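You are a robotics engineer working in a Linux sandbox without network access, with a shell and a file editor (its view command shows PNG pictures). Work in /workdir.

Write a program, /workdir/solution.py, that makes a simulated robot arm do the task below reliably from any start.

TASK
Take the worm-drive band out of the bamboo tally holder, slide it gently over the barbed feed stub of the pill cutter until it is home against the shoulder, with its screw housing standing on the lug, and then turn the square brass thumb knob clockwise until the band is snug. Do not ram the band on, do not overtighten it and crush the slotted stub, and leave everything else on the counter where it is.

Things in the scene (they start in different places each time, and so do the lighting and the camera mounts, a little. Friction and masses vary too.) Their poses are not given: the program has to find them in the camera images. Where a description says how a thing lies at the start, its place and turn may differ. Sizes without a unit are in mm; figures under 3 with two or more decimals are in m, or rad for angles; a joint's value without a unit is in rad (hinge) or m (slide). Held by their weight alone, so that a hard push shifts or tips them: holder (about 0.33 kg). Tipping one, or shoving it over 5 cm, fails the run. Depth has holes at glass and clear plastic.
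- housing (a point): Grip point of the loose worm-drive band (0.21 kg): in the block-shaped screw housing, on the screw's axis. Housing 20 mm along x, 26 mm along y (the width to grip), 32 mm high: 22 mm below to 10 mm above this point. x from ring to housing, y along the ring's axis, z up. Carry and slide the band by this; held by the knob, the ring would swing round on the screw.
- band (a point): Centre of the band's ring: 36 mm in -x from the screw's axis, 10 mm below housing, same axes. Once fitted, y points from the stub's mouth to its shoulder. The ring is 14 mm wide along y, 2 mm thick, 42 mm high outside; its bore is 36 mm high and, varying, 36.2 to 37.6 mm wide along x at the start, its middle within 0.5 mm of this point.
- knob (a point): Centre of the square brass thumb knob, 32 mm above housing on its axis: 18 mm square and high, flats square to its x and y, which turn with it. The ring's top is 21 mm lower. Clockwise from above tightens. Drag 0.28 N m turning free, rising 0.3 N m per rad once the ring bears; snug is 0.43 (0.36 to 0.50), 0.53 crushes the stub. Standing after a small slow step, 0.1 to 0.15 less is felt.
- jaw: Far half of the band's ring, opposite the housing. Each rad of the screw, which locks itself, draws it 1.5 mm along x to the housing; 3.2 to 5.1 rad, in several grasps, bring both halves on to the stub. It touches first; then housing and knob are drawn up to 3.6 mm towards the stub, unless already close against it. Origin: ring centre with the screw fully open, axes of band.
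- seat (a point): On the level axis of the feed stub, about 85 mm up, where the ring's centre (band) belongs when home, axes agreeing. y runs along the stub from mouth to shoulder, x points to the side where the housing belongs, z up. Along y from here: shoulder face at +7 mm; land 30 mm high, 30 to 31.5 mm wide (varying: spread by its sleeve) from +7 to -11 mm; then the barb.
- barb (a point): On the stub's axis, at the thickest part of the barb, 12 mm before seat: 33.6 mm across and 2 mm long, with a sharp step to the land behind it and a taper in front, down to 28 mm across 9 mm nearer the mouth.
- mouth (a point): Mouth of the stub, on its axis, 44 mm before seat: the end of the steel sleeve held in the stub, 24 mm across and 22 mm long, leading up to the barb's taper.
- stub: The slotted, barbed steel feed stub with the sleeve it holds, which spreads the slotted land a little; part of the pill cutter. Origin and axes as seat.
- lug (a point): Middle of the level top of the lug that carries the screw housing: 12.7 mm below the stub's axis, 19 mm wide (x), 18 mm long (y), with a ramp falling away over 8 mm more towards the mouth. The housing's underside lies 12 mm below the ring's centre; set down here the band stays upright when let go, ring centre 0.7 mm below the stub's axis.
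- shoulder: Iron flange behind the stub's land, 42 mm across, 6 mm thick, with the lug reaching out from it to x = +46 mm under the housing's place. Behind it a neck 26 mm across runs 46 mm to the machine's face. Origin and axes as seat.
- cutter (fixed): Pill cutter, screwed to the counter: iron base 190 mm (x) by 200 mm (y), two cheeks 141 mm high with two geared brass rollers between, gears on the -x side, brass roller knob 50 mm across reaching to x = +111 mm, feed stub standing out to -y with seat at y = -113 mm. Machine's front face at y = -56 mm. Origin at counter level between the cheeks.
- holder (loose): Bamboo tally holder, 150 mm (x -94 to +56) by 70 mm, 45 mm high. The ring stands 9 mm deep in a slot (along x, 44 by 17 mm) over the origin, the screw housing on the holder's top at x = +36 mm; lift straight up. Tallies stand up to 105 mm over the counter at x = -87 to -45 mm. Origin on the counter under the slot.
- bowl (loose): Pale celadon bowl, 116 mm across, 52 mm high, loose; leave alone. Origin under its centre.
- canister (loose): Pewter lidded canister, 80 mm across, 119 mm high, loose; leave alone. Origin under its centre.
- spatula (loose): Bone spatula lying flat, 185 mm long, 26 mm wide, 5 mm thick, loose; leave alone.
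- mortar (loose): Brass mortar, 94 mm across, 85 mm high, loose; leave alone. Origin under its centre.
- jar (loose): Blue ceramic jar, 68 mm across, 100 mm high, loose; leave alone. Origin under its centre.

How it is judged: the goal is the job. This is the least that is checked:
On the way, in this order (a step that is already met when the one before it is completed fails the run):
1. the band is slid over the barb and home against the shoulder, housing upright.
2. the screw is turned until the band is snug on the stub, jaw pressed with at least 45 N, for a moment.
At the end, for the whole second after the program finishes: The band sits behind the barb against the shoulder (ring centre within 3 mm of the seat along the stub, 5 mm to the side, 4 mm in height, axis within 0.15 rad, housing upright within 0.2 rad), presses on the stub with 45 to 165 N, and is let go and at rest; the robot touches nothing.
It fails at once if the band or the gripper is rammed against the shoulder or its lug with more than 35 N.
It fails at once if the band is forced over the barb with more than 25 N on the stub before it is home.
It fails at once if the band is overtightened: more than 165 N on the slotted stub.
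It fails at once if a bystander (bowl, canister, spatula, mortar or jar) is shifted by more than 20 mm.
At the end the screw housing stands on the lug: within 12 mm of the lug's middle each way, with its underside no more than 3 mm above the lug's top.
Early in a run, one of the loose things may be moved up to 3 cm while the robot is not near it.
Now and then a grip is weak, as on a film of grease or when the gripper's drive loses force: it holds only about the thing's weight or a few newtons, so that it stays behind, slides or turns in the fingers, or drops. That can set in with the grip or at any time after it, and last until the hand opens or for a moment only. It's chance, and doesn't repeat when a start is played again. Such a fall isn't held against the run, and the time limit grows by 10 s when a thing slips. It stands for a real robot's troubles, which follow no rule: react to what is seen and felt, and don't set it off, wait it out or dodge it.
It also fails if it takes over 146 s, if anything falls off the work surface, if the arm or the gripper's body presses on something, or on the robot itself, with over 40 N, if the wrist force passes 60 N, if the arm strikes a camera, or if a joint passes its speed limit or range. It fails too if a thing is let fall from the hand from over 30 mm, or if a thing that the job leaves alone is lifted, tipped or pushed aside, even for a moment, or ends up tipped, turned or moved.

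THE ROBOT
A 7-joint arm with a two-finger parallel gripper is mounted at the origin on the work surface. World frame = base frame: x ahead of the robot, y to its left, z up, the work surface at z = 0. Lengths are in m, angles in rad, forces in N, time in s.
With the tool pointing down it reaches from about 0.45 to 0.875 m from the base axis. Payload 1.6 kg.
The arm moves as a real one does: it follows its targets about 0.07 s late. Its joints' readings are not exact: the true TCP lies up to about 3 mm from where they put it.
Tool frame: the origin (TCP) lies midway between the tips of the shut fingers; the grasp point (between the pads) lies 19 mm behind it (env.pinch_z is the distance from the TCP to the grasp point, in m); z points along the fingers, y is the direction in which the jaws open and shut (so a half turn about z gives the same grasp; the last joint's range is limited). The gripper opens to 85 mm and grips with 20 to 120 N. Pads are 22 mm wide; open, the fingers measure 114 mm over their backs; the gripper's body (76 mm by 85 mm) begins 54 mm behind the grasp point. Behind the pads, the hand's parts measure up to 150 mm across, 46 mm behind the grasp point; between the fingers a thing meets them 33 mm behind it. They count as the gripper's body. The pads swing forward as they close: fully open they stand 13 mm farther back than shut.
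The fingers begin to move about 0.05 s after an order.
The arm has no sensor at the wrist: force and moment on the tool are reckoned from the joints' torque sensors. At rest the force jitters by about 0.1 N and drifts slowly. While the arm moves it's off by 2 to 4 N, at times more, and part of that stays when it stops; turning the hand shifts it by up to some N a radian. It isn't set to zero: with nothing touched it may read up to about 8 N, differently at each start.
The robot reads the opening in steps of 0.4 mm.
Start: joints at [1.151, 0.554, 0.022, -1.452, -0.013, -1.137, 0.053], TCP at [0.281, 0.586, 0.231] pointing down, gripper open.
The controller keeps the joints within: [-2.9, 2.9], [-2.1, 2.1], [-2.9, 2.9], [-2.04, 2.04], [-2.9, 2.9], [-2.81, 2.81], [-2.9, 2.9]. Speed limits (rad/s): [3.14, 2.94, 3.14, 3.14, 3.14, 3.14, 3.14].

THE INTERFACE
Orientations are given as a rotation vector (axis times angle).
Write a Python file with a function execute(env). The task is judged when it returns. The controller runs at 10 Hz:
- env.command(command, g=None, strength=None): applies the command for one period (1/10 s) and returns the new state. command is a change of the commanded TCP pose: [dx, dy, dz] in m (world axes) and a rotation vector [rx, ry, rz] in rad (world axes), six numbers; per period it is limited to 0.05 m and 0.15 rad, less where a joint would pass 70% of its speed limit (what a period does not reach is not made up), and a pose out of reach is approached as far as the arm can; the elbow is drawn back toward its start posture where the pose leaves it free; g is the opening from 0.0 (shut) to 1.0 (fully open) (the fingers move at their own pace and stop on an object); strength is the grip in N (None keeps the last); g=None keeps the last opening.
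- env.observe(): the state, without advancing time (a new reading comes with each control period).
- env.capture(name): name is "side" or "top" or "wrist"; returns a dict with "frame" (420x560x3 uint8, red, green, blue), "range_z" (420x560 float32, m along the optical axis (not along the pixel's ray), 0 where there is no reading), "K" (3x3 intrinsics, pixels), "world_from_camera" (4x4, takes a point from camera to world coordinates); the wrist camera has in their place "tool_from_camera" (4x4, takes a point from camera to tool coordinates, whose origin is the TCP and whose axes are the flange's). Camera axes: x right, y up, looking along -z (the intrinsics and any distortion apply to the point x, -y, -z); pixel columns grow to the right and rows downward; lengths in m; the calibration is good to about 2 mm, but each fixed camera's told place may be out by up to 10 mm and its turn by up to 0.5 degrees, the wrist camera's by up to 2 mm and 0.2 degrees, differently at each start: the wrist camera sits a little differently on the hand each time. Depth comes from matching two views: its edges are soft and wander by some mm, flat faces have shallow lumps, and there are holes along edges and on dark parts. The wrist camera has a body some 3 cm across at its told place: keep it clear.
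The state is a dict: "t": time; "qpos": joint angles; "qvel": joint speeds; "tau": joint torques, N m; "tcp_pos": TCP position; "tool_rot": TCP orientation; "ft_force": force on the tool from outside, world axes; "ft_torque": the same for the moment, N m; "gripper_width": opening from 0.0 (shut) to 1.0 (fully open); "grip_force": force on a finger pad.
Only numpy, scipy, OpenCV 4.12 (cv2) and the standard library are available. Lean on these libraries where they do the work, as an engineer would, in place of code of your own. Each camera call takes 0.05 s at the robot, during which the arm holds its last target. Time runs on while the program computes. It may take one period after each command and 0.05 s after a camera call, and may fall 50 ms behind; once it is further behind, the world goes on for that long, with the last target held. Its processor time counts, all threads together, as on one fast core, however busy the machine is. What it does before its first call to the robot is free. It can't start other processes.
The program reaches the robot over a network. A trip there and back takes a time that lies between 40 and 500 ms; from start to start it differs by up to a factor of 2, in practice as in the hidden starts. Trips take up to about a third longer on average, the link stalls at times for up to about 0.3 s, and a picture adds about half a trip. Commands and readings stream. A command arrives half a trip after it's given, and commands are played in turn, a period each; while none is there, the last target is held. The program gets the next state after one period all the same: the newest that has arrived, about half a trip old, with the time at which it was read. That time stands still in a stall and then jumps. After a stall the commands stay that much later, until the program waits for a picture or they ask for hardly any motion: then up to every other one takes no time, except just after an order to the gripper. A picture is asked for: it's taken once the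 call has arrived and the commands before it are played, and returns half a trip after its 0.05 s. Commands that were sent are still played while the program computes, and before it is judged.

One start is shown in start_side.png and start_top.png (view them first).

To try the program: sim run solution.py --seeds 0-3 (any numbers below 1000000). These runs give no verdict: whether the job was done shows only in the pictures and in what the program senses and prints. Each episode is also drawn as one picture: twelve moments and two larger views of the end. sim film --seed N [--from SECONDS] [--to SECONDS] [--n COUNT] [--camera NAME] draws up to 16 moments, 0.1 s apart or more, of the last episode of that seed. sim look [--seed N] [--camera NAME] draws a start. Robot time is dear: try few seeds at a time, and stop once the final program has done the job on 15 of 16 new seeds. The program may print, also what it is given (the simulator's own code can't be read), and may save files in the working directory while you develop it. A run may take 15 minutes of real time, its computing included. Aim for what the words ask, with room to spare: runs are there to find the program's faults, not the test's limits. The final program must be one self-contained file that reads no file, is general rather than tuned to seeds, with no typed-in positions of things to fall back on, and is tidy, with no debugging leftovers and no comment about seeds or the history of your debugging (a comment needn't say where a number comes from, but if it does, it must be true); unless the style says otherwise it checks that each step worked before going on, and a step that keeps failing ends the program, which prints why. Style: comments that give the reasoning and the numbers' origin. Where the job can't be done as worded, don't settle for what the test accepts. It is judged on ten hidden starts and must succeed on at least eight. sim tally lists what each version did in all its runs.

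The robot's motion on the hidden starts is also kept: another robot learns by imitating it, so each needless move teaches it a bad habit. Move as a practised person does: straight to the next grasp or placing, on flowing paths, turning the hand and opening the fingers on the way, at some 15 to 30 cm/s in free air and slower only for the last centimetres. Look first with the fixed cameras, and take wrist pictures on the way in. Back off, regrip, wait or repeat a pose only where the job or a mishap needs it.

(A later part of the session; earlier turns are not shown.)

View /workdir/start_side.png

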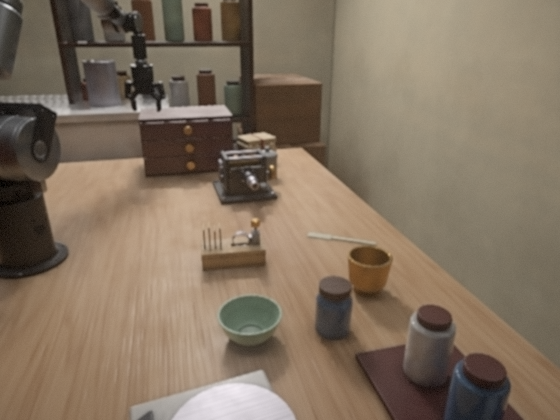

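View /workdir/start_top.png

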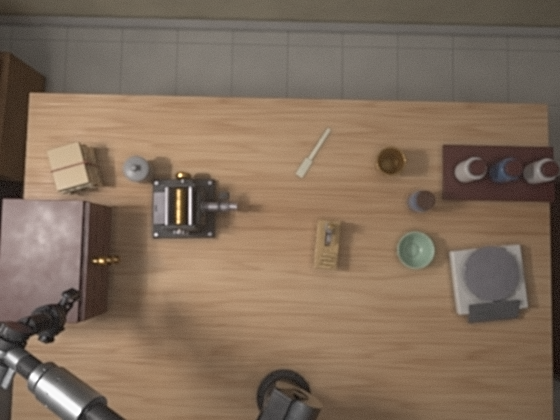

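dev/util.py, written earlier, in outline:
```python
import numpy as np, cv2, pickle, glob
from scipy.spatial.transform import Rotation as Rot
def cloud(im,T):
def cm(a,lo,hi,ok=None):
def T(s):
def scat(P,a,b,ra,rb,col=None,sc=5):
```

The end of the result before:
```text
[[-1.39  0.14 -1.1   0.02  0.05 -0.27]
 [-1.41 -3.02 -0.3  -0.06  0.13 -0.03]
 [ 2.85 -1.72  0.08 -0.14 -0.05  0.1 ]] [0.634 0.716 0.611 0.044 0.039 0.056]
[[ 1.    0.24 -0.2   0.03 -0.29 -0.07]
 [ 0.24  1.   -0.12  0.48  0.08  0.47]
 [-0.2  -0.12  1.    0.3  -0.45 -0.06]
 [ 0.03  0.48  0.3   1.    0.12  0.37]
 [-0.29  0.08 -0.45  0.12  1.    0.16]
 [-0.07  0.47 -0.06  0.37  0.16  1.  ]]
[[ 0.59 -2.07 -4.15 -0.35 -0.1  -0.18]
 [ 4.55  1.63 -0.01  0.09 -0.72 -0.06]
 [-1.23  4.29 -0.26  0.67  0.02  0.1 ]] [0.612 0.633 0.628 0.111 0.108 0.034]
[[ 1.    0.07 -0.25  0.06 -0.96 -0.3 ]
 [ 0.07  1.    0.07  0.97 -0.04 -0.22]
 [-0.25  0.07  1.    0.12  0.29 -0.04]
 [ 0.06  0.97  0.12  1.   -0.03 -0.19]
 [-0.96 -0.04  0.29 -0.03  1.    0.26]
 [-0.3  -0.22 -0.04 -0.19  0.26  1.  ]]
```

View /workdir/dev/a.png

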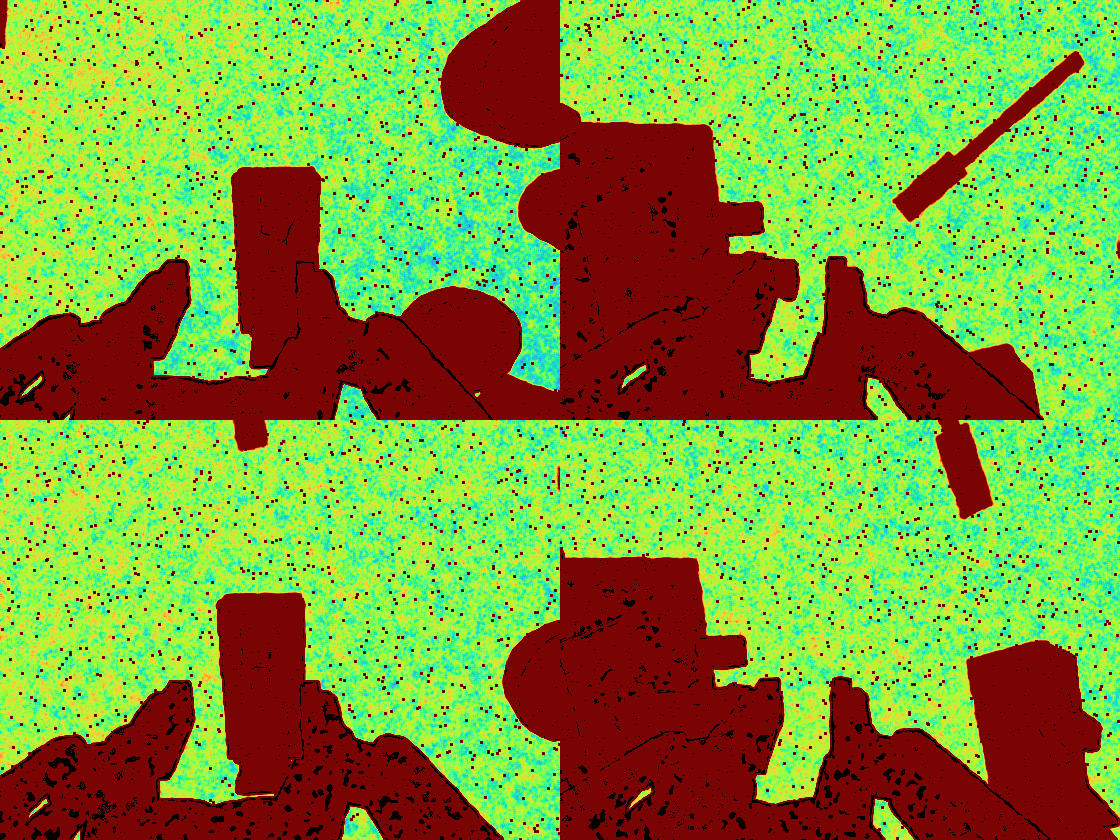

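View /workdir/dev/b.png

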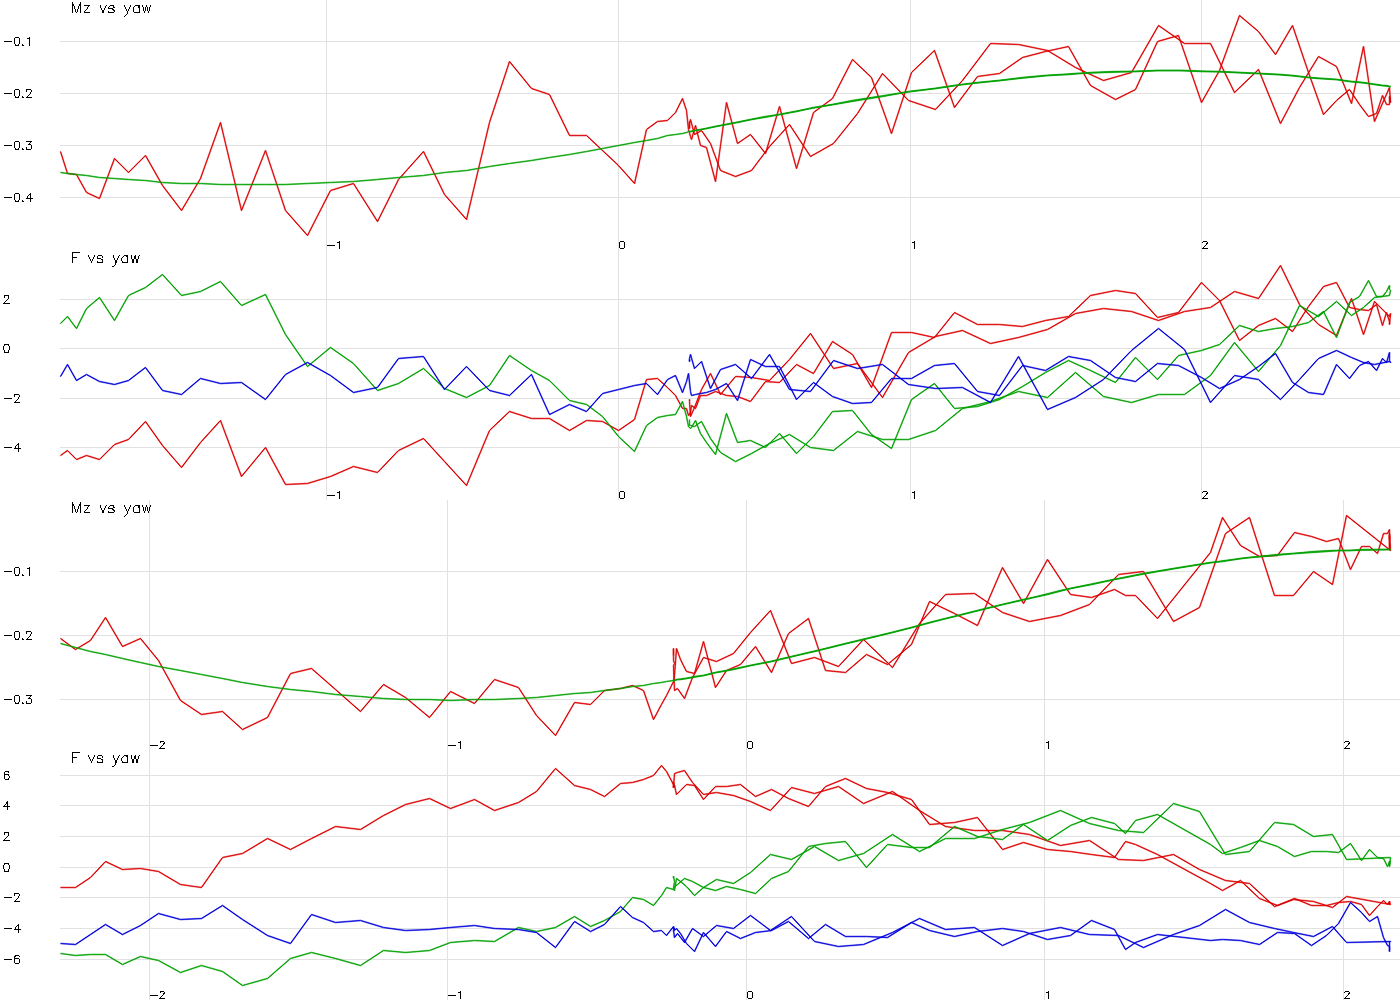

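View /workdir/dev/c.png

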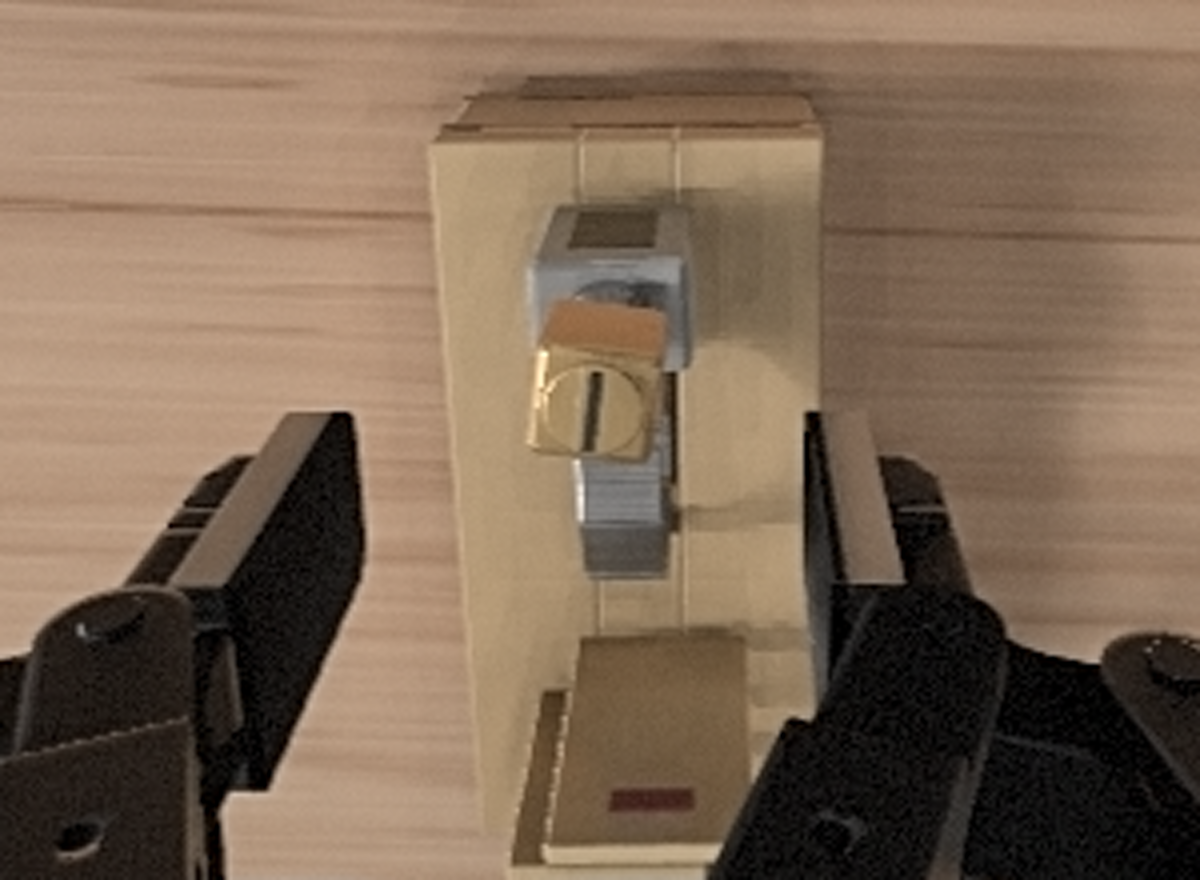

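```bash
cd /workdir/dev; cat > v5.py <<'E'
from util import *
rows=[]
for k in (0,1):
  for n in ('h0','c3'):
    d=pickle.load(open(f'data/p1_{k}.pkl','rb'))
    im,s,_=d['shots'][n];P,ok=cloud(im,im['tool_from_camera']);Q=P[ok]*1e3
    Q=Q[(Q[:,2]<5)&(Q[:,2]>-45)&(abs(Q[:,1])<45)&(abs(Q[:,0])<25)]
    print(s['gripper_width']*85)
    rows.append(np.hstack([scat(Q,1,0,(-45,45),(-25,25),cm(Q[:,2:],-45,5)[:,0],6),scat(Q,1,2,(-45,45),(-45,5),cm(Q[:,:1],-15,15)[:,0],6),scat(Q,0,2,(-25,25),(-45,5),cm(Q[:,1:2],-45,45)[:,0],6)]))
cv2.imwrite('a.png',np.vstack(rows))
E
python3 v5.py
```

View /workdir/dev/a.png

```text
51.0059718969555
26.20169789227166
51.0059718969555
26.20169789227166
```

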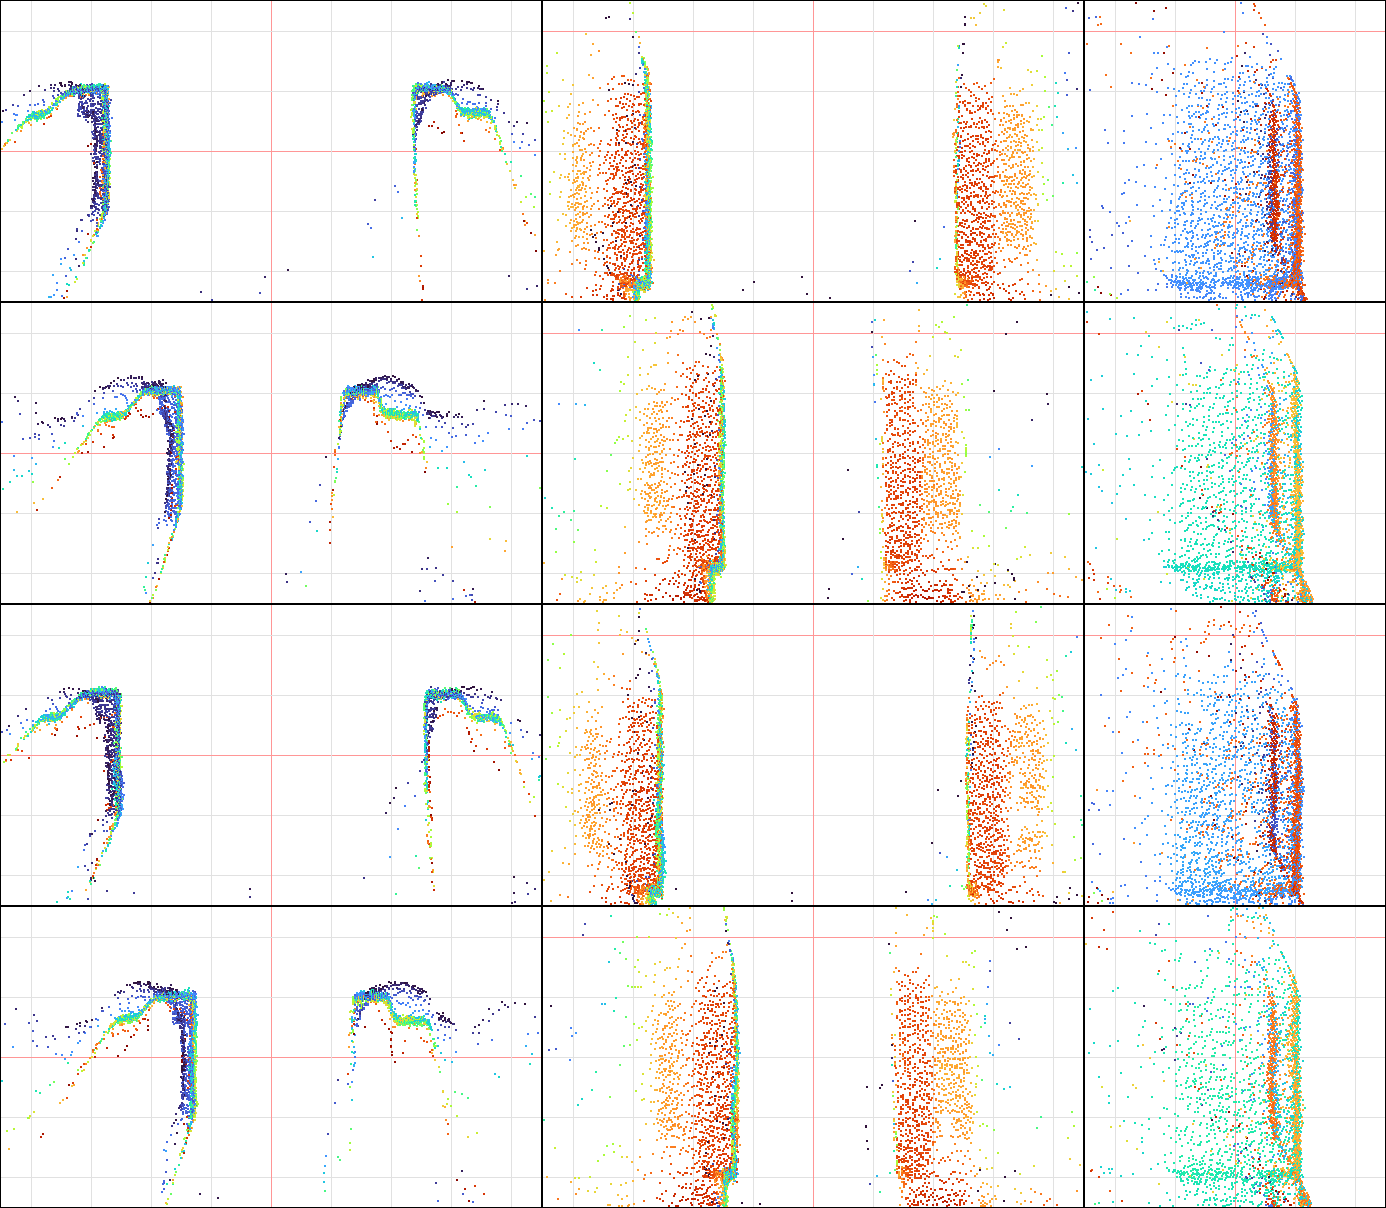

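```bash
cd /workdir/dev; cat > vision.py <<'E'
import cv2
import numpy as np
from scipy.optimize import least_squares
from scipy.spatial.transform import Rotation

MM = 1e-3


class Failure(Exception):
    """A step that cannot be put right; its text says why."""


# ------------------------------------------------------------------ geometry

def frame(pos=(0, 0, 0), yaw=0.0, pitch=0.0, roll=0.0):
    """4x4 pose from a place and turns about z, then the new y, then the new x."""
    pose = np.eye(4)
    pose[:3, :3] = Rotation.from_euler('ZYX', [yaw, pitch, roll]).as_matrix()
    pose[:3, 3] = pos
    return pose


def shift(x=0.0, y=0.0, z=0.0):
    """Pure offset, in mm."""
    return frame(np.array([x, y, z]) * MM)


def local(pose, pts):
    """World points in the axes of a pose, in mm."""
    return (pts - pose[:3, 3]) @ pose[:3, :3] / MM


def yaw_of(pose):
    return np.arctan2(pose[1, 0], pose[0, 0])


def wrap(angle, period=2 * np.pi):
    return (angle + period / 2) % period - period / 2


def within(pts, lo, hi):
    return ((pts > lo) & (pts < hi)).all(axis=1)


# ------------------------------------------------- finding things from above

# Reliefs seen from above, as (x0, x1, y0, y1, height) in mm, later boxes over
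# earlier ones. The first box is the bare counter round the thing. Sizes are the
# task's; the cutter's tray and inner heights are read off top-camera depth.
CUTTER_RELIEF = [(-110, 110, -175, 115, 0), (-95, 95, -100, 100, 14), (-50, 50, 56, 95, 50),
                 (-72, 72, -56, 56, 105), (-72, 72, -16, 16, 130), (-72, -56, -45, 45, 138),
                 (56, 72, -45, 45, 138), (-15, 15, -157, -56, 98), (27, 46, -132, -100, 72),
                 (85, 111, -22, 22, 90)]
HOLDER_RELIEF = [(-110, 72, -51, 51, 0), (-94, 56, -35, 35, 45), (-87, -45, -20, 20, 80),
                 (-21, 26, -7, 7, 72), (26, 46, -11, 11, 102)]


def cloud(shot, camera, max_slope=np.inf):
    """Points of a depth picture. max_slope drops the ones smeared across edges."""
    z, K = shot['range_z'], shot['K']
    good = z > 0
    if np.isfinite(max_slope):
        box = np.ones((3, 3), np.uint8)
        spread = cv2.dilate(z, box) - cv2.erode(np.where(good, z, np.float32(9)), box)
        good &= spread < max_slope * 2 * z / K[0, 0]
    v, u = np.nonzero(good)
    z = z[good]
    pts = np.c_[(u - K[0, 2]) / K[0, 0] * z, (K[1, 2] - v) / K[1, 1] * z, -z]
    return pts @ camera[:3, :3].T + camera[:3, 3]


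def levelled(pts):
    """Heights taken from the counter as seen, which removes a fixed camera's tilt."""
    some = pts[::7]
    A = np.c_[some[:, :2], np.ones(len(some))]
    plane = np.array([0, 0, np.median(some[np.abs(some[:, 2]) < 0.04, 2])])
    for tolerance in (0.02, 0.01, 0.006):
        on = np.abs(some[:, 2] - A @ plane) < tolerance
        plane = np.linalg.lstsq(A[on], some[on, 2], rcond=None)[0]
    return np.c_[pts[:, :2], pts[:, 2] - pts[:, :2] @ plane[:2] - plane[2]]


def match_relief(pts, relief, centre, reach, yaws, cell):
    """Pose within reach of centre whose relief fits best, and the rms misfit (m)."""
    r = int(np.hypot(*np.abs(relief[0][:4]).reshape(2, 2).max(axis=1)) * MM / cell)
    half = np.ceil(np.broadcast_to(reach, 2) / cell).astype(int) + r
    corner = np.asarray(centre) - half * cell
    ij = np.round((pts[:, :2] - corner) / cell).astype(int)
    inside = within(ij, -1, 2 * half + 1) & (pts[:, 2] > -0.03)
    height = np.full(2 * half + 1, -1, np.float32)
    np.maximum.at(height, tuple(ij[inside].T), np.minimum(pts[inside, 2], 0.2).astype(np.float32))
    seen = (height > -1).astype(np.float32)
    height *= seen

    def slide(image, template):
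        return cv2.matchTemplate(image, template, cv2.TM_CCORR)

    X, Y = np.mgrid[-r:r + 1, -r:r + 1] * cell / MM
    best = (None, np.inf)
    for yaw in yaws:
        x, y = np.cos(yaw) * X + np.sin(yaw) * Y, np.cos(yaw) * Y - np.sin(yaw) * X
        model, mask = np.zeros((2, *X.shape), np.float32)
        for x0, x1, y0, y1, top in relief:
            box = (x >= x0) & (x <= x1) & (y >= y0) & (y <= y1)
            model[box], mask[box] = top * MM, 1
        # Squared difference over the cells seen. A hidden cell counts as 30 mm
        # out, so that a place out of sight is no good match.
        error = (slide(height ** 2 - 0.03 ** 2 * seen, mask) - 2 * slide(height, model)
                 + slide(seen, model ** 2)) / mask.sum() + 0.03 ** 2
        at = np.unravel_index(error.argmin(), error.shape)
        if error[at] < best[1]:
            best = (frame([*(corner + (np.array(at) + r) * cell), 0], yaw), error[at])
    return best[0], np.sqrt(max(best[1], 0))


def find_on_counter(pts, relief):
    """Search all the counter within the arm's reach, coarsely and then finely."""
    pose, _ = match_relief(pts, relief, (0.55, 0), (0.3, 0.6), np.radians(np.arange(-180, 180, 12)), 0.01)
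    yaws = yaw_of(pose) + np.radians(np.arange(-12, 13, 2))
    return match_relief(pts, relief, pose[:2, 3], 0.024, yaws, 0.004)


# ------------------------------------------- fitting solids to wrist pictures
# Each solid is a signed distance, in mm, built from the task's dimensions.

def corner_distance(*excess):
    """Distance to a solid from how far a point lies beyond each pair of its faces."""
    excess = np.array(excess)
    return np.sqrt((np.maximum(excess, 0) ** 2).sum(axis=0)) + np.minimum(excess.max(axis=0), 0)


def band_distance(p, knob_turn):
    """The band, in the axes of its housing point."""
    x, y, z = p.T
    c, s = np.cos(knob_turn), np.sin(knob_turn)
    housing = corner_distance(abs(x) - 10, abs(y) - 13, abs(z + 6) - 16)
    knob = corner_distance(abs(c * x + s * y) - 9, abs(c * y - s * x) - 9, abs(z - 32) - 9)
    ring = corner_distance(abs(np.hypot(x + 36, z + 10) - 19.7) - 1.3, abs(y) - 7)
    return np.minimum.reduce([housing, knob, ring])


def stub_distance(p):
    """Sleeve, barb, land, shoulder, neck and lug, in the axes of the seat."""
    x, y, z = p.T
    r = np.hypot(x, z)
    return np.minimum.reduce([
        corner_distance(r - 12, abs(y + 33) - 11),
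        corner_distance(r - np.interp(y, [-22, -13], [14, 16.8]), abs(y + 16.5) - 5.5),
        corner_distance(np.hypot(x * 15 / 15.4, z) - 15, abs(y + 2) - 9),
        corner_distance(r - 21, abs(y - 10) - 3),
        corner_distance(r - 13, abs(y - 36) - 23),
        corner_distance(abs(x - 36.5) - 9.5, abs(y - 1) - 12, abs(z + 17.7) - 5)])


def fit(residual, start, scales=(3.0, 0.6)):
    """Robust least squares, first forgiving and then strict about stray points."""
    for scale in scales:
        start = least_squares(residual, start, loss='cauchy', f_scale=scale, x_scale='jac',
                              ftol=1e-4, max_nfev=15).x
    return start


def thinned(pts, count=1500):
    return pts[::max(1, len(pts) // count)]


def fit_stub(pts, guess):
    """Seat pose near a guess, and the share of the nearby points lying on the stub."""
    pts = thinned(pts[within(local(guess, pts), (-28, -55, -20), (54, 40, 28))])
    if len(pts) < 300:
        return guess, 0.0

    def pose(v):
        return guess @ frame(v[:3] * MM, v[3])

    v = fit(lambda v: stub_distance(local(pose(v), pts)), np.zeros(4))
    return pose(v), np.mean(abs(stub_distance(local(pose(v), pts))) < 1.2)


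def fit_band(pts, guess, free):
    """Housing pose and knob turn near a guess, and the share of points on the band.

    free lists which of x, y, z, yaw, pitch and roll may differ from the guess.
    """
    pts = thinned(pts)
    if len(pts) < 200:
        return guess, 0.0, 0.0

    def pose(v):
        full = np.zeros(6)
        full[free] = v[:-1]
        return guess @ frame(full[:3] * MM, *full[3:])

    def residual(v):
        return band_distance(local(pose(v), pts), v[-1])

    # The square knob repeats each quarter turn; try it at three angles within one.
    starts = [fit(residual, np.r_[np.zeros(len(free)), turn], (3.0,)) for turn in (-0.52, 0, 0.52)]
    v = fit(residual, min(starts, key=lambda v: np.minimum(abs(residual(v)), 2).sum()), (0.6,))
    return pose(v), v[-1], np.mean(abs(residual(v)) < 1.2)


def pad_offset(pts, opening):
    """How far the finger pads appear from where they are (tool axes, m).

    The camera sits up to 2 mm off its told place. The pads are 22 mm wide, so
    their edges facing it are at x = 11 mm; it also sees one pad's inner face.
    """
    p = pts / MM
    p = p[within(p, (-8, -60, -34), (15, 60, -14))]
    half = opening / 2
    face = p[(p[:, 0] < 6) & (abs(p[:, 1] + half) < 4), 1]
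    if len(face) < 50:
        return None
    dy = np.median(face) + half
    edge = p[(p[:, 0] > 7.5) & (abs(abs(p[:, 1] - dy) - half - 3) < 1.5), 0]
    if len(edge) < 50:
        return None
    return np.array([np.median(edge) - 11, dy, 0]) * MM
E
cat > v6.py <<'E'
from vision import *
from util import T,pickle,glob
import time
np.set_printoptions(suppress=True,precision=2,linewidth=150)
for f in sorted(glob.glob('data/p0_*')):
    im=pickle.load(open(f,'rb'))['top'];t=time.process_time();P=levelled(cloud(im,im['world_from_camera']))
    for r in(CUTTER_RELIEF,HOLDER_RELIEF):
        p,e=find_on_counter(P,r);print(p[:2,3]*1e3,round(np.degrees(yaw_of(p))),round(e*1e3,1),end=' | ')
    print(time.process_time()-t)
for k in(0,1):
    d=pickle.load(open(f'data/p1_{k}.pkl','rb'))
    for n,(im,s,_) in d['shots'].items():
        t=time.process_time()
        Q=cloud(im,im['tool_from_camera'],5);off=pad_offset(Q,s['gripper_width']*85)
        Q=Q-off;Q=Q[Q[:,2]>0.005];M=T(s);P=Q@M[:3,:3].T+M[:3,3]
        print(k,n,off*1e3,end=' ')
        if n[0]=='h':
            h,e=match_relief(P,HOLDER_RELIEF,d['h'][0],.045,d['h'][1]+np.radians(np.arange(-10,11,2)),.003)
            g=h@shift(36,0,67);b,kt,q=fit_band(P[within(local(g,P),(-62,-22,-18),(20,22,48))],g,[0,1,2,3])
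            print(round(e*1e3,1),np.degrees(yaw_of(h)).round(1),local(g,b[:3,3]),b[:3,3]*1e3,np.degrees([yaw_of(b),wrap(kt+yaw_of(b),np.pi/2)]),round(q,2),end=' ')
        else:
            h,e=match_relief(P,CUTTER_RELIEF,d['c'][0],.03,d['c'][1]+np.radians(np.arange(-6,7,2)),.004)
            g=h@shift(0,-113,85);b,q=fit_stub(P,g)
            print(round(e*1e3,1),np.degrees(yaw_of(h)).round(1),local(g,b[:3,3]),b[:3,3]*1e3,np.degrees([yaw_of(b)]),round(q,2),end=' ')
        print(round(time.process_time()-t,2))
E
export OMP_NUM_THREADS=1 OPENBLAS_NUM_THREADS=1; python3 v6.py
```

```text
[600. 240.] 2 23.5 | [ 506. -114.] 2 12.2 | 0.13487175000000007
[580. 190.] 14 22.4 | [ 486. -196.] 30 13.6 | 0.12011746999999995
[610. 156.] -10 22.3 | [ 506. -274.] 4 15.3 | 0.12150868000000004
[640. 234.] -14 22.6 | [ 506. -116.] 2 11.8 | 0.11970130000000001
[594. 216.] -4 22.7 | [ 350. -314.] -168 17.0 | 0.12756475999999994
[534. 304.] -10 23.2 | [ 454. -200.] -4 13.4 | 0.12103701
0 c0 [-0.74 -2.42  0.  ] 24.3 12.0 [ 0.97 -2.7  -0.21] [617.    57.03  84.79] [12.33] 0.88 0.09
0 h0 [-0.53 -1.99  0.  ] 19.7 30.0 [-0.47  0.86 -0.45] [ 525.34 -189.49   66.55] [28.95 13.58] 0.89 0.1
0 h1 [-0.59 -2.07  0.  ] 20.9 28.0 [-3.93 -1.4  -0.58] [ 526.97 -191.18   66.42] [33.    3.37] 0.9 0.12
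0 h2 [-0.59 -1.94  0.  ] 19.1 30.0 [-1.69  1.43  1.41] [ 524.   -189.61   68.41] [29.17 11.72] 0.87 0.12
0 c1 [-0.75 -2.21  0.  ] 31.1 18.0 [-4.26  1.79  1.07] [618.32  58.91  86.07] [12.15] 0.88 0.08
0 c2 [-0.59 -2.15  0.  ] 30.0 14.0 [22.52 -7.88 -3.77] [635.09 110.16  81.23] [26.49] 0.4 0.09
0 c3 [-0.67 -2.1   0.  ] 30.0 18.0 [-3.62  1.12  1.19] [615.13  58.48  86.19] [12.39] 0.9 0.08
0 c4 [-0.57 -2.1   0.  ] 28.4 14.0 [-3.12 -3.82  2.18] [617.24  59.89  87.18] [12.32] 0.9 0.08
0 c5 [-0.63 -2.13  0.  ] 27.6 14.0 [-1.6   1.98  0.26] [617.3   57.89  85.26] [13.07] 0.94 0.07
0 c6 [-0.66 -2.1   0.  ] 28.0 14.0 [ 1.14 -2.46  0.17] [617.04  58.24  85.17] [12.78] 0.89 0.08
1 c0 [-0.82 -0.15  0.  ] 24.3 -14.0 [ 0.24 -1.42  0.43] [600.56 116.92  85.43] [-14.15] 0.87 0.07
1 h0 [-0.61 -0.14  0.  ] 19.2 2.0 [-2.68  2.57  0.45] [ 536.21 -112.27   67.45] [ 3.74 -6.18] 0.88 0.11
1 h1 [-0.57 -0.05  0.  ] 20.6 0.0 [-1.49  1.36  0.29] [ 537.51 -111.64   67.29] [ 2.62 -3.02] 0.89 0.11
1 h2 [-0.66 -0.05  0.  ] 19.7 0.0 [-4.28  0.86  1.62] [ 534.72 -115.14   68.62] [ 3.74 -7.  ] 0.88 0.11
1 c1 [-0.9 -0.1  0. ] 30.8 -8.0 [-5.87  2.32  1.82] [602.78 119.21  86.82] [-14.53] 0.88 0.08
1 c2 [-0.93 -0.    0.  ] 30.2 -10.0 [ -0.18 -13.24  -0.22] [601.9  115.71  84.78] [-15.83] 0.76 0.08
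1 c3 [-0.77  0.03  0.  ] 30.3 -10.0 [-1.69  1.09  1.16] [598.9  118.08  86.16] [-14.3] 0.89 0.07
1 c4 [-0.78 -0.07  0.  ] 30.0 -14.0 [-0.77 -7.74  2.73] [602.04 119.03  87.73] [-14.27] 0.91 0.08
1 c5 [-0.75  0.02  0.  ] 25.6 -14.0 [ 0.41 -1.14  0.89] [600.79 117.15  85.89] [-13.52] 0.93 0.07
1 c6 [-0.8  -0.01  0.  ] 27.6 -12.0 [ 1.52 -3.49  1.12] [601.27 117.74  86.12] [-13.87] 0.92 0.08
```

```bash
cd /workdir/dev; python3 - <<'E'
s=open('vision.py').read()
old=s[s.index("    height = np.full(2 * half + 1, -1"):s.index("    def slide(")]
new='''    shape = tuple(2 * half + 1)
    cells = np.ravel_multi_index(ij[inside].T, shape)
    count = np.bincount(cells, minlength=np.prod(shape))
    total = np.bincount(cells, np.minimum(pts[inside, 2], 0.2), np.prod(shape))
    height = (total / np.maximum(count, 1)).reshape(shape).astype(np.float32)
    seen = (count > 0).reshape(shape).astype(np.float32)

'''
s=s.replace(old,new).replace("(-87, -45, -20, 20, 80),\n                 (-21, 26, -7, 7, 72), (26, 46, -11, 11, 102)]","(-87, -45, -20, 20, 72),\n                 (-21, 26, -7, 7, 70), (26, 46, -11, 11, 95)]")
s=s.replace("def fit_band(",'''def fit_holder(pts, guess):
    """Holder pose near a guess; its long edges give the heading of the slot."""
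    pts = thinned(pts[within(local(guess, pts), (-40, -45, 10), (66, 45, 50))], 3000)
    if len(pts) < 300:
        return guess

    def pose(v):
        return guess @ frame(v[:3] * MM, v[3])

    def residual(v):
        x, y, z = local(pose(v), pts).T
        return corner_distance(abs(x + 19) - 75, abs(y) - 35, z - 45)

    return pose(fit(residual, np.zeros(4)))


def fit_band(''')
open('vision.py','w').write(s)
E
cat > motion.py <<'E'


# ---------------------------------------------------------------------- arm

PERIOD = 0.1
STROKE = 85.0       # mm between the pads when fully open
LEVER = 0.2         # m per rad: weighs turning against travel, so 0.25 m/s is 1.25 rad/s
TRAVEL = 0.27       # m/s in free air
ACCELERATION = 0.6  # m/s^2
POINTING_DOWN = frame(roll=np.pi)


class Arm:
    """The robot, with the pose it was last told to hold.

    A hand pose is the tool's pose turned so that z is up when the fingers point
    down; holding the band, the hand's axes are then the band's. As a vector it is
    x, y, z, yaw, pitch, roll, with the yaw unwrapped so that turns add up.
    """

    def __init__(self, env):
        self.env = env
        self.state = env.observe()
        self.target = self.vector(self.hand(), 0.0)
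        self.mount_error = np.zeros(3)

    @staticmethod
    def vector(pose, near_yaw):
        yaw, pitch, roll = Rotation.from_matrix(pose[:3, :3]).as_euler('ZYX')
        return np.r_[pose[:3, 3], near_yaw + wrap(yaw - near_yaw), pitch, roll]

    def at(self, pose):
        """Vector of a hand pose, reached without winding the wrist round."""
        return self.vector(pose, self.target[3])

    def tool(self):
        pose = frame(self.state['tcp_pos'])
        pose[:3, :3] = Rotation.from_rotvec(self.state['tool_rot']).as_matrix()
        return pose

    def hand(self):
        return self.tool() @ POINTING_DOWN

    def opening(self):
        return self.state['gripper_width'] * STROKE

    def step(self, target=None, opening=None, strength=None):
        """One control period towards a target; none holds the last."""
        target = self.target if target is None else np.array(target, float)
        turn = Rotation.from_euler('ZYX', target[3:]) * Rotation.from_euler('ZYX', self.target[3:]).inv()
        change = np.r_[target[:3] - self.target[:3], turn.as_rotvec()]
        self.state = self.env.command(change, None if opening is None else opening / STROKE, strength)
        self.target = target

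    def path(self, legs):
        """Targets, a period apart, along legs of (pose vector, speed, corner radius).

        Corners are rounded and the speed is ramped, so that the hand flows
        through the waypoints and comes to rest only at the last.
        """
        weight = np.array([1, 1, 1, LEVER, LEVER, LEVER])
        corners = [self.target * weight] + [leg[0] * weight for leg in legs]
        pts, limit = [corners[0]], [0.0]
        u = np.linspace(0, 1, 41)[1:, None]
        for i, (_, speed, radius) in enumerate(legs):
            a, b, c = pts[-1], corners[i + 1], corners[min(i + 2, len(legs))]
            before, after = np.linalg.norm(b - a) + 1e-9, np.linalg.norm(c - b) + 1e-9
            cut = min(radius, 0.9 * before, 0.5 * after)
            enter, leave = b + (a - b) * cut / before, b + (c - b) * cut / after
            pts += list(a + (enter - a) * u)
            limit += [speed] * len(u)
            if cut > 1e-6:
                bend = np.linalg.norm((c - b) / after - (b - a) / before) + 1e-6
                pts += list((1 - u) ** 2 * enter + 2 * u * (1 - u) * b + u ** 2 * leave)
                limit += [min(speed, np.sqrt(4 * ACCELERATION * cut / bend))] * len(u)
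        pts, speed = np.array(pts), np.array(limit)
        length = np.linalg.norm(np.diff(pts, axis=0), axis=1)
        speed[-1] = 0
        for i in range(len(length)):
            speed[i + 1] = min(speed[i + 1], np.sqrt(speed[i] ** 2 + 2 * ACCELERATION * length[i]))
        for i in reversed(range(len(length))):
            speed[i] = min(speed[i], np.sqrt(speed[i + 1] ** 2 + 2 * ACCELERATION * length[i]))
        times = np.r_[0, np.cumsum(2 * length / (speed[1:] + speed[:-1] + 1e-9))]
        ticks = np.linspace(0, times[-1], int(times[-1] / PERIOD) + 2)[1:]
        return np.array([np.interp(ticks, times, column) for column in pts.T]).T / weight

    def move(self, legs, opening=None, watch=None):
        """Follow legs; watch is asked each period and ends the move by answering True."""
        for target in self.path(legs):
            self.step(target, opening)
            opening = None
            if watch and watch():
                return False
        return True

    def look(self):
        """Wrist picture as world points, taken once the lagging arm has come to rest."""
        self.step()
        self.step()
        shot = self.env.capture('wrist')
        self.state = self.env.observe()
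        return cloud(shot, shot['tool_from_camera'], 6)

    def to_world(self, pts):
        tool = self.tool()
        return (pts - self.mount_error) @ tool[:3, :3].T + tool[:3, 3]
E
cat > task1.py <<'E'


def execute(env):
    np.set_printoptions(suppress=True,precision=2,linewidth=150)
    arm=Arm(env)
    top=env.capture('top'); P=levelled(cloud(top,top['world_from_camera']))
    cutter,_=find_on_counter(P,CUTTER_RELIEF); holder,_=find_on_counter(P,HOLDER_RELIEF)
    view=arm.at(holder@shift(25,0,140))
    mid=(arm.target+view)/2; mid[:2]*=0.56/np.linalg.norm(mid[:2]); mid[2]=.23
    arm.move([(mid,TRAVEL,.25),(view,TRAVEL,0)],50)
    Q=arm.look(); arm.mount_error=pad_offset(Q,arm.opening()); P=arm.to_world(Q[Q[:,2]>.005])
    holder,_=match_relief(P,HOLDER_RELIEF,holder[:2,3],.05,yaw_of(holder)+np.radians(np.arange(-15,16,3)),.003)
    holder=fit_holder(P,holder); g=holder@shift(36,0,67)
    band,kt,q=fit_band(P[within(local(g,P),(-62,-22,-18),(20,22,48))],g,[0,1,2])
    print('mount',arm.mount_error*1e3,'band',local(g,band[:3,3]),np.degrees(kt),q)
    grip=band@shift(0,0,-9)
    arm.move([(arm.at(grip@shift(0,0,45)),.2,.02),(arm.at(grip),.1,0)])
    env.mark('close')
    arm.step(None,0,80)
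    for i in range(9): arm.step()
    print('w',arm.opening(),arm.state['grip_force'])
    seat=cutter@shift(0,-113,85)
    env.mark('lift')
    up=grip@shift(0,0,65); view=arm.at(seat@shift(0,-85,45))
    arm.move([(arm.at(grip@shift(0,0,14)),.08,0),(arm.at(up),TRAVEL,.04),(view,TRAVEL,0)])
    Q=arm.look(); P=arm.to_world(Q); hand=arm.hand()
    g=hand@shift(0,0,9)
    b,kt,q=fit_band(P[within(local(g,P),(-62,-12,-35),(20,12,45))],g,[0,2,4])
    held=np.linalg.inv(hand)@b
    print('held',held[:3,3]*1e3,np.degrees(arm.vector(held,0)[3:]),np.degrees(kt),q)
    P=P[Q[:,2]>.022]
    cutter,_=match_relief(P,CUTTER_RELIEF,cutter[:2,3],.03,yaw_of(cutter)+np.radians([-3,0,3]),.004)
    seat,q=fit_stub(P,cutter@shift(0,-113,85)); print('seat',seat[:3,3]*1e3,np.degrees(yaw_of(seat)),q)
    env.note('seat',seat);env.note('held',held)
    def ring(x,y,z): return arm.at(seat@shift(x+36,y,z+10)@np.linalg.inv(held))
    env.mark('insert')
    arm.move([(ring(0,-66,.2),.15,.012),(ring(0,-34,.2),.05,0)])
    for i in range(4): arm.step()
    f0=arm.state['ft_force']
    def F(): return (arm.state['ft_force']-f0)@seat[:3,:3]
    env.mark('barb')
    arm.move([(ring(0,-3,.2),.012,0)],watch=lambda:np.linalg.norm(F())>10)
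    env.mark('home')
    y=-3
    while y<3 and F()[1]>-4: y+=.2; arm.step(ring(0,y,.2))
    for i in range(5): arm.step()
    print('y',y,F()); y-=1.0
    env.mark('side');x=0
    while x>-5 and F()[0]<4: x-=.2; arm.step(ring(x,y,.2))
    for i in range(5): arm.step()
    print('x',x,F()); x+=1.2
    env.mark('down');z=.2
    while z>-3 and F()[2]<4: z-=.15; arm.step(ring(x,y,z))
    for i in range(5): arm.step()
    print('z',z,F())
    env.mark('open')
    arm.step(None,42)
    for i in range(4): arm.step()
    g=seat@shift(x+36,0,9.3)
    k=arm.at(g@shift(0,0,19)); w=k.copy(); w[3]+=wrap(kt+.3,np.pi/2)-.3+np.pi/2
    arm.move([(k,.1,.005),(w,TRAVEL,0)])
    Q=arm.look(); P=arm.to_world(Q)
    m=within(local(g,P),(-62,-16,-20),(16,16,45))&~((abs(Q[:,1])>.018)&(Q[:,2]<.003))
    b,kt,q=fit_band(P[m],g,[0,1,2]); print('placed',local(seat,b[:3,3]),np.degrees(kt),q)
    w=arm.target.copy(); w[:2]=b[:2,3]; w[3]+=wrap(yaw_of(b)+kt-w[3],np.pi/2)
    arm.move([(w,.05,0)])
    env.mark('grip')
    arm.step(None,0,80)
    for i in range(9): arm.step()
    env.mark('turn1')
    e=w.copy(); e[3]-=3.0
    arm.move([(e,.16,0)],watch=lambda:np.linalg.norm(F())>25)
    for i in range(5): arm.step()
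    env.mark('open')
    arm.step(None,42)
    for i in range(4): arm.step()
    e=arm.target.copy(); e[3]+=np.pi
    env.mark('back')
    log=[]
    def rec(): log.append((arm.at(arm.hand())[3],arm.state['ft_torque'][2]))
    arm.move([(e,.2,0)],watch=rec)
    arm.look()
    L=np.array(log);B=lambda a:np.c_[np.ones_like(a),np.cos(a),np.sin(a)]
    c=np.linalg.lstsq(B(L[:,0]),L[:,1],rcond=None)[0]
    env.mark('grip')
    arm.step(None,0,80)
    for i in range(9): arm.step()
    env.mark('turn2');log=[]
    for i in range(150):
        e[3]-=.02; arm.step(e); rec(); L=np.array(log[-4:]); 
        if np.mean(L[:,1]-B(L[:,0])@c)>.41 or np.linalg.norm(F())>25: break
    env.mark('stop')
    for i in range(12): arm.step()
    arm.step(None,42)
    for i in range(4): arm.step()
    e[2]+=.05;arm.move([(e,.2,0)]);arm.look()
E
cat > wrap.py <<'E'


_real_execute=execute
def execute(env):
    import pickle,time,traceback
    class Spy:
        def __init__(s): s.log=[];s.shots=[];s.marks=[];s.notes={};s.pinch_z=env.pinch_z;s.sum=np.zeros(6)
        def observe(s): return env.observe()
        def command(s,c,g=None,strength=None):
            st=env.command(c,g,strength);s.sum=s.sum+c;s.log.append((st,s.sum,g));return st
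        def capture(s,n):
            im=env.capture(n);s.shots.append((n,im,env.observe()));return im
        def mark(s,n): s.marks.append((n,len(s.log),env.observe()['t']))
        def note(s,k,v): s.notes[k]=v
    spy=Spy();s0=env.observe();globals()['SPY']=spy
    try: _real_execute(spy)
    except Exception: print(traceback.format_exc())
    finally:
        name='/workdir/dev/data/r_%s_%04d.pkl'%('TAG',int(abs(s0['ft_force'][0])*1000)%10000)
        pickle.dump(dict(log=spy.log,shots=spy.shots,marks=spy.marks,notes=spy.notes,s0=s0),open(name,'wb'));print(name,[(m[0],round(m[2],1)) for m in spy.marks])
E
cat vision.py motion.py task1.py wrap.py | sed 's/TAG/a/' > run.py; python3 v6.py | head -6; cd ..; sim run dev/run.py --seeds 1
```

```text
[600. 240.] 2 23.5 | [ 506. -114.] 2 11.2 | 0.4403005500000001
[580. 190.] 14 22.6 | [ 486. -196.] 30 12.8 | 0.40871557000000003
[610. 160.] -10 22.4 | [ 506. -276.] 2 13.3 | 0.40733018
[640. 236.] -14 22.8 | [ 506. -116.] 2 10.9 | 0.41302910000000015
[598. 220.] -6 22.7 | [ 386. -306.] 14 14.7 | 0.425438196
[536. 306.] -12 23.2 | [ 454. -200.] -2 12.2 | 0.41347055999999993
seed 1: ran (45.9 s, 0.34 s of it while the program computed)
  peaks (forces smoothed over 0.04 s; joint_speed as a share of its limit): {'wrist_N': 12.27, 'joint_speed': 0.34}
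  printed:
    mount [-0.53 -1.99  0.  ] band [ 0.31 -0.23  0.88] -17.202473687043526 0.8618255168935955
    w 24.105562060889927 78.9018988609314
    held [-1.51 -0.    9.01] [0.  0.3 0. ] -21.25578455333276 0.8464864864864865
    seat [616.88  58.13  85.09] 12.137892104768957 0.6290424857324033
    y 1.6000000000000003 [-0.64 -6.06 -1.91]
    x -5.000000000000002 [ 1.97 -5.73  0.29]
    z -2.1999999999999993 [ 0.78 -6.42  4.92]
    placed [33.69  0.56  9.69] 67.27643422547226 0.6612529002320185
    /workdir/dev/data/r_a_0127.pkl [('close', 5.7), ('lift', 6.7), ('insert', 9.0), ('barb', 10.5), ('home', 13.3), ('side', 16.1), ('down', 19.1), ('open', 21.2), ('grip', 24.3), ('turn1', 25.3), ('open', 29.9), ('back', 30.4), ('grip', 34.5), ('turn2', 35.5), ('stop', 41.5)]
seed 1 drawn, picture: /workdir/pics/film_9_1.png
1 run
```

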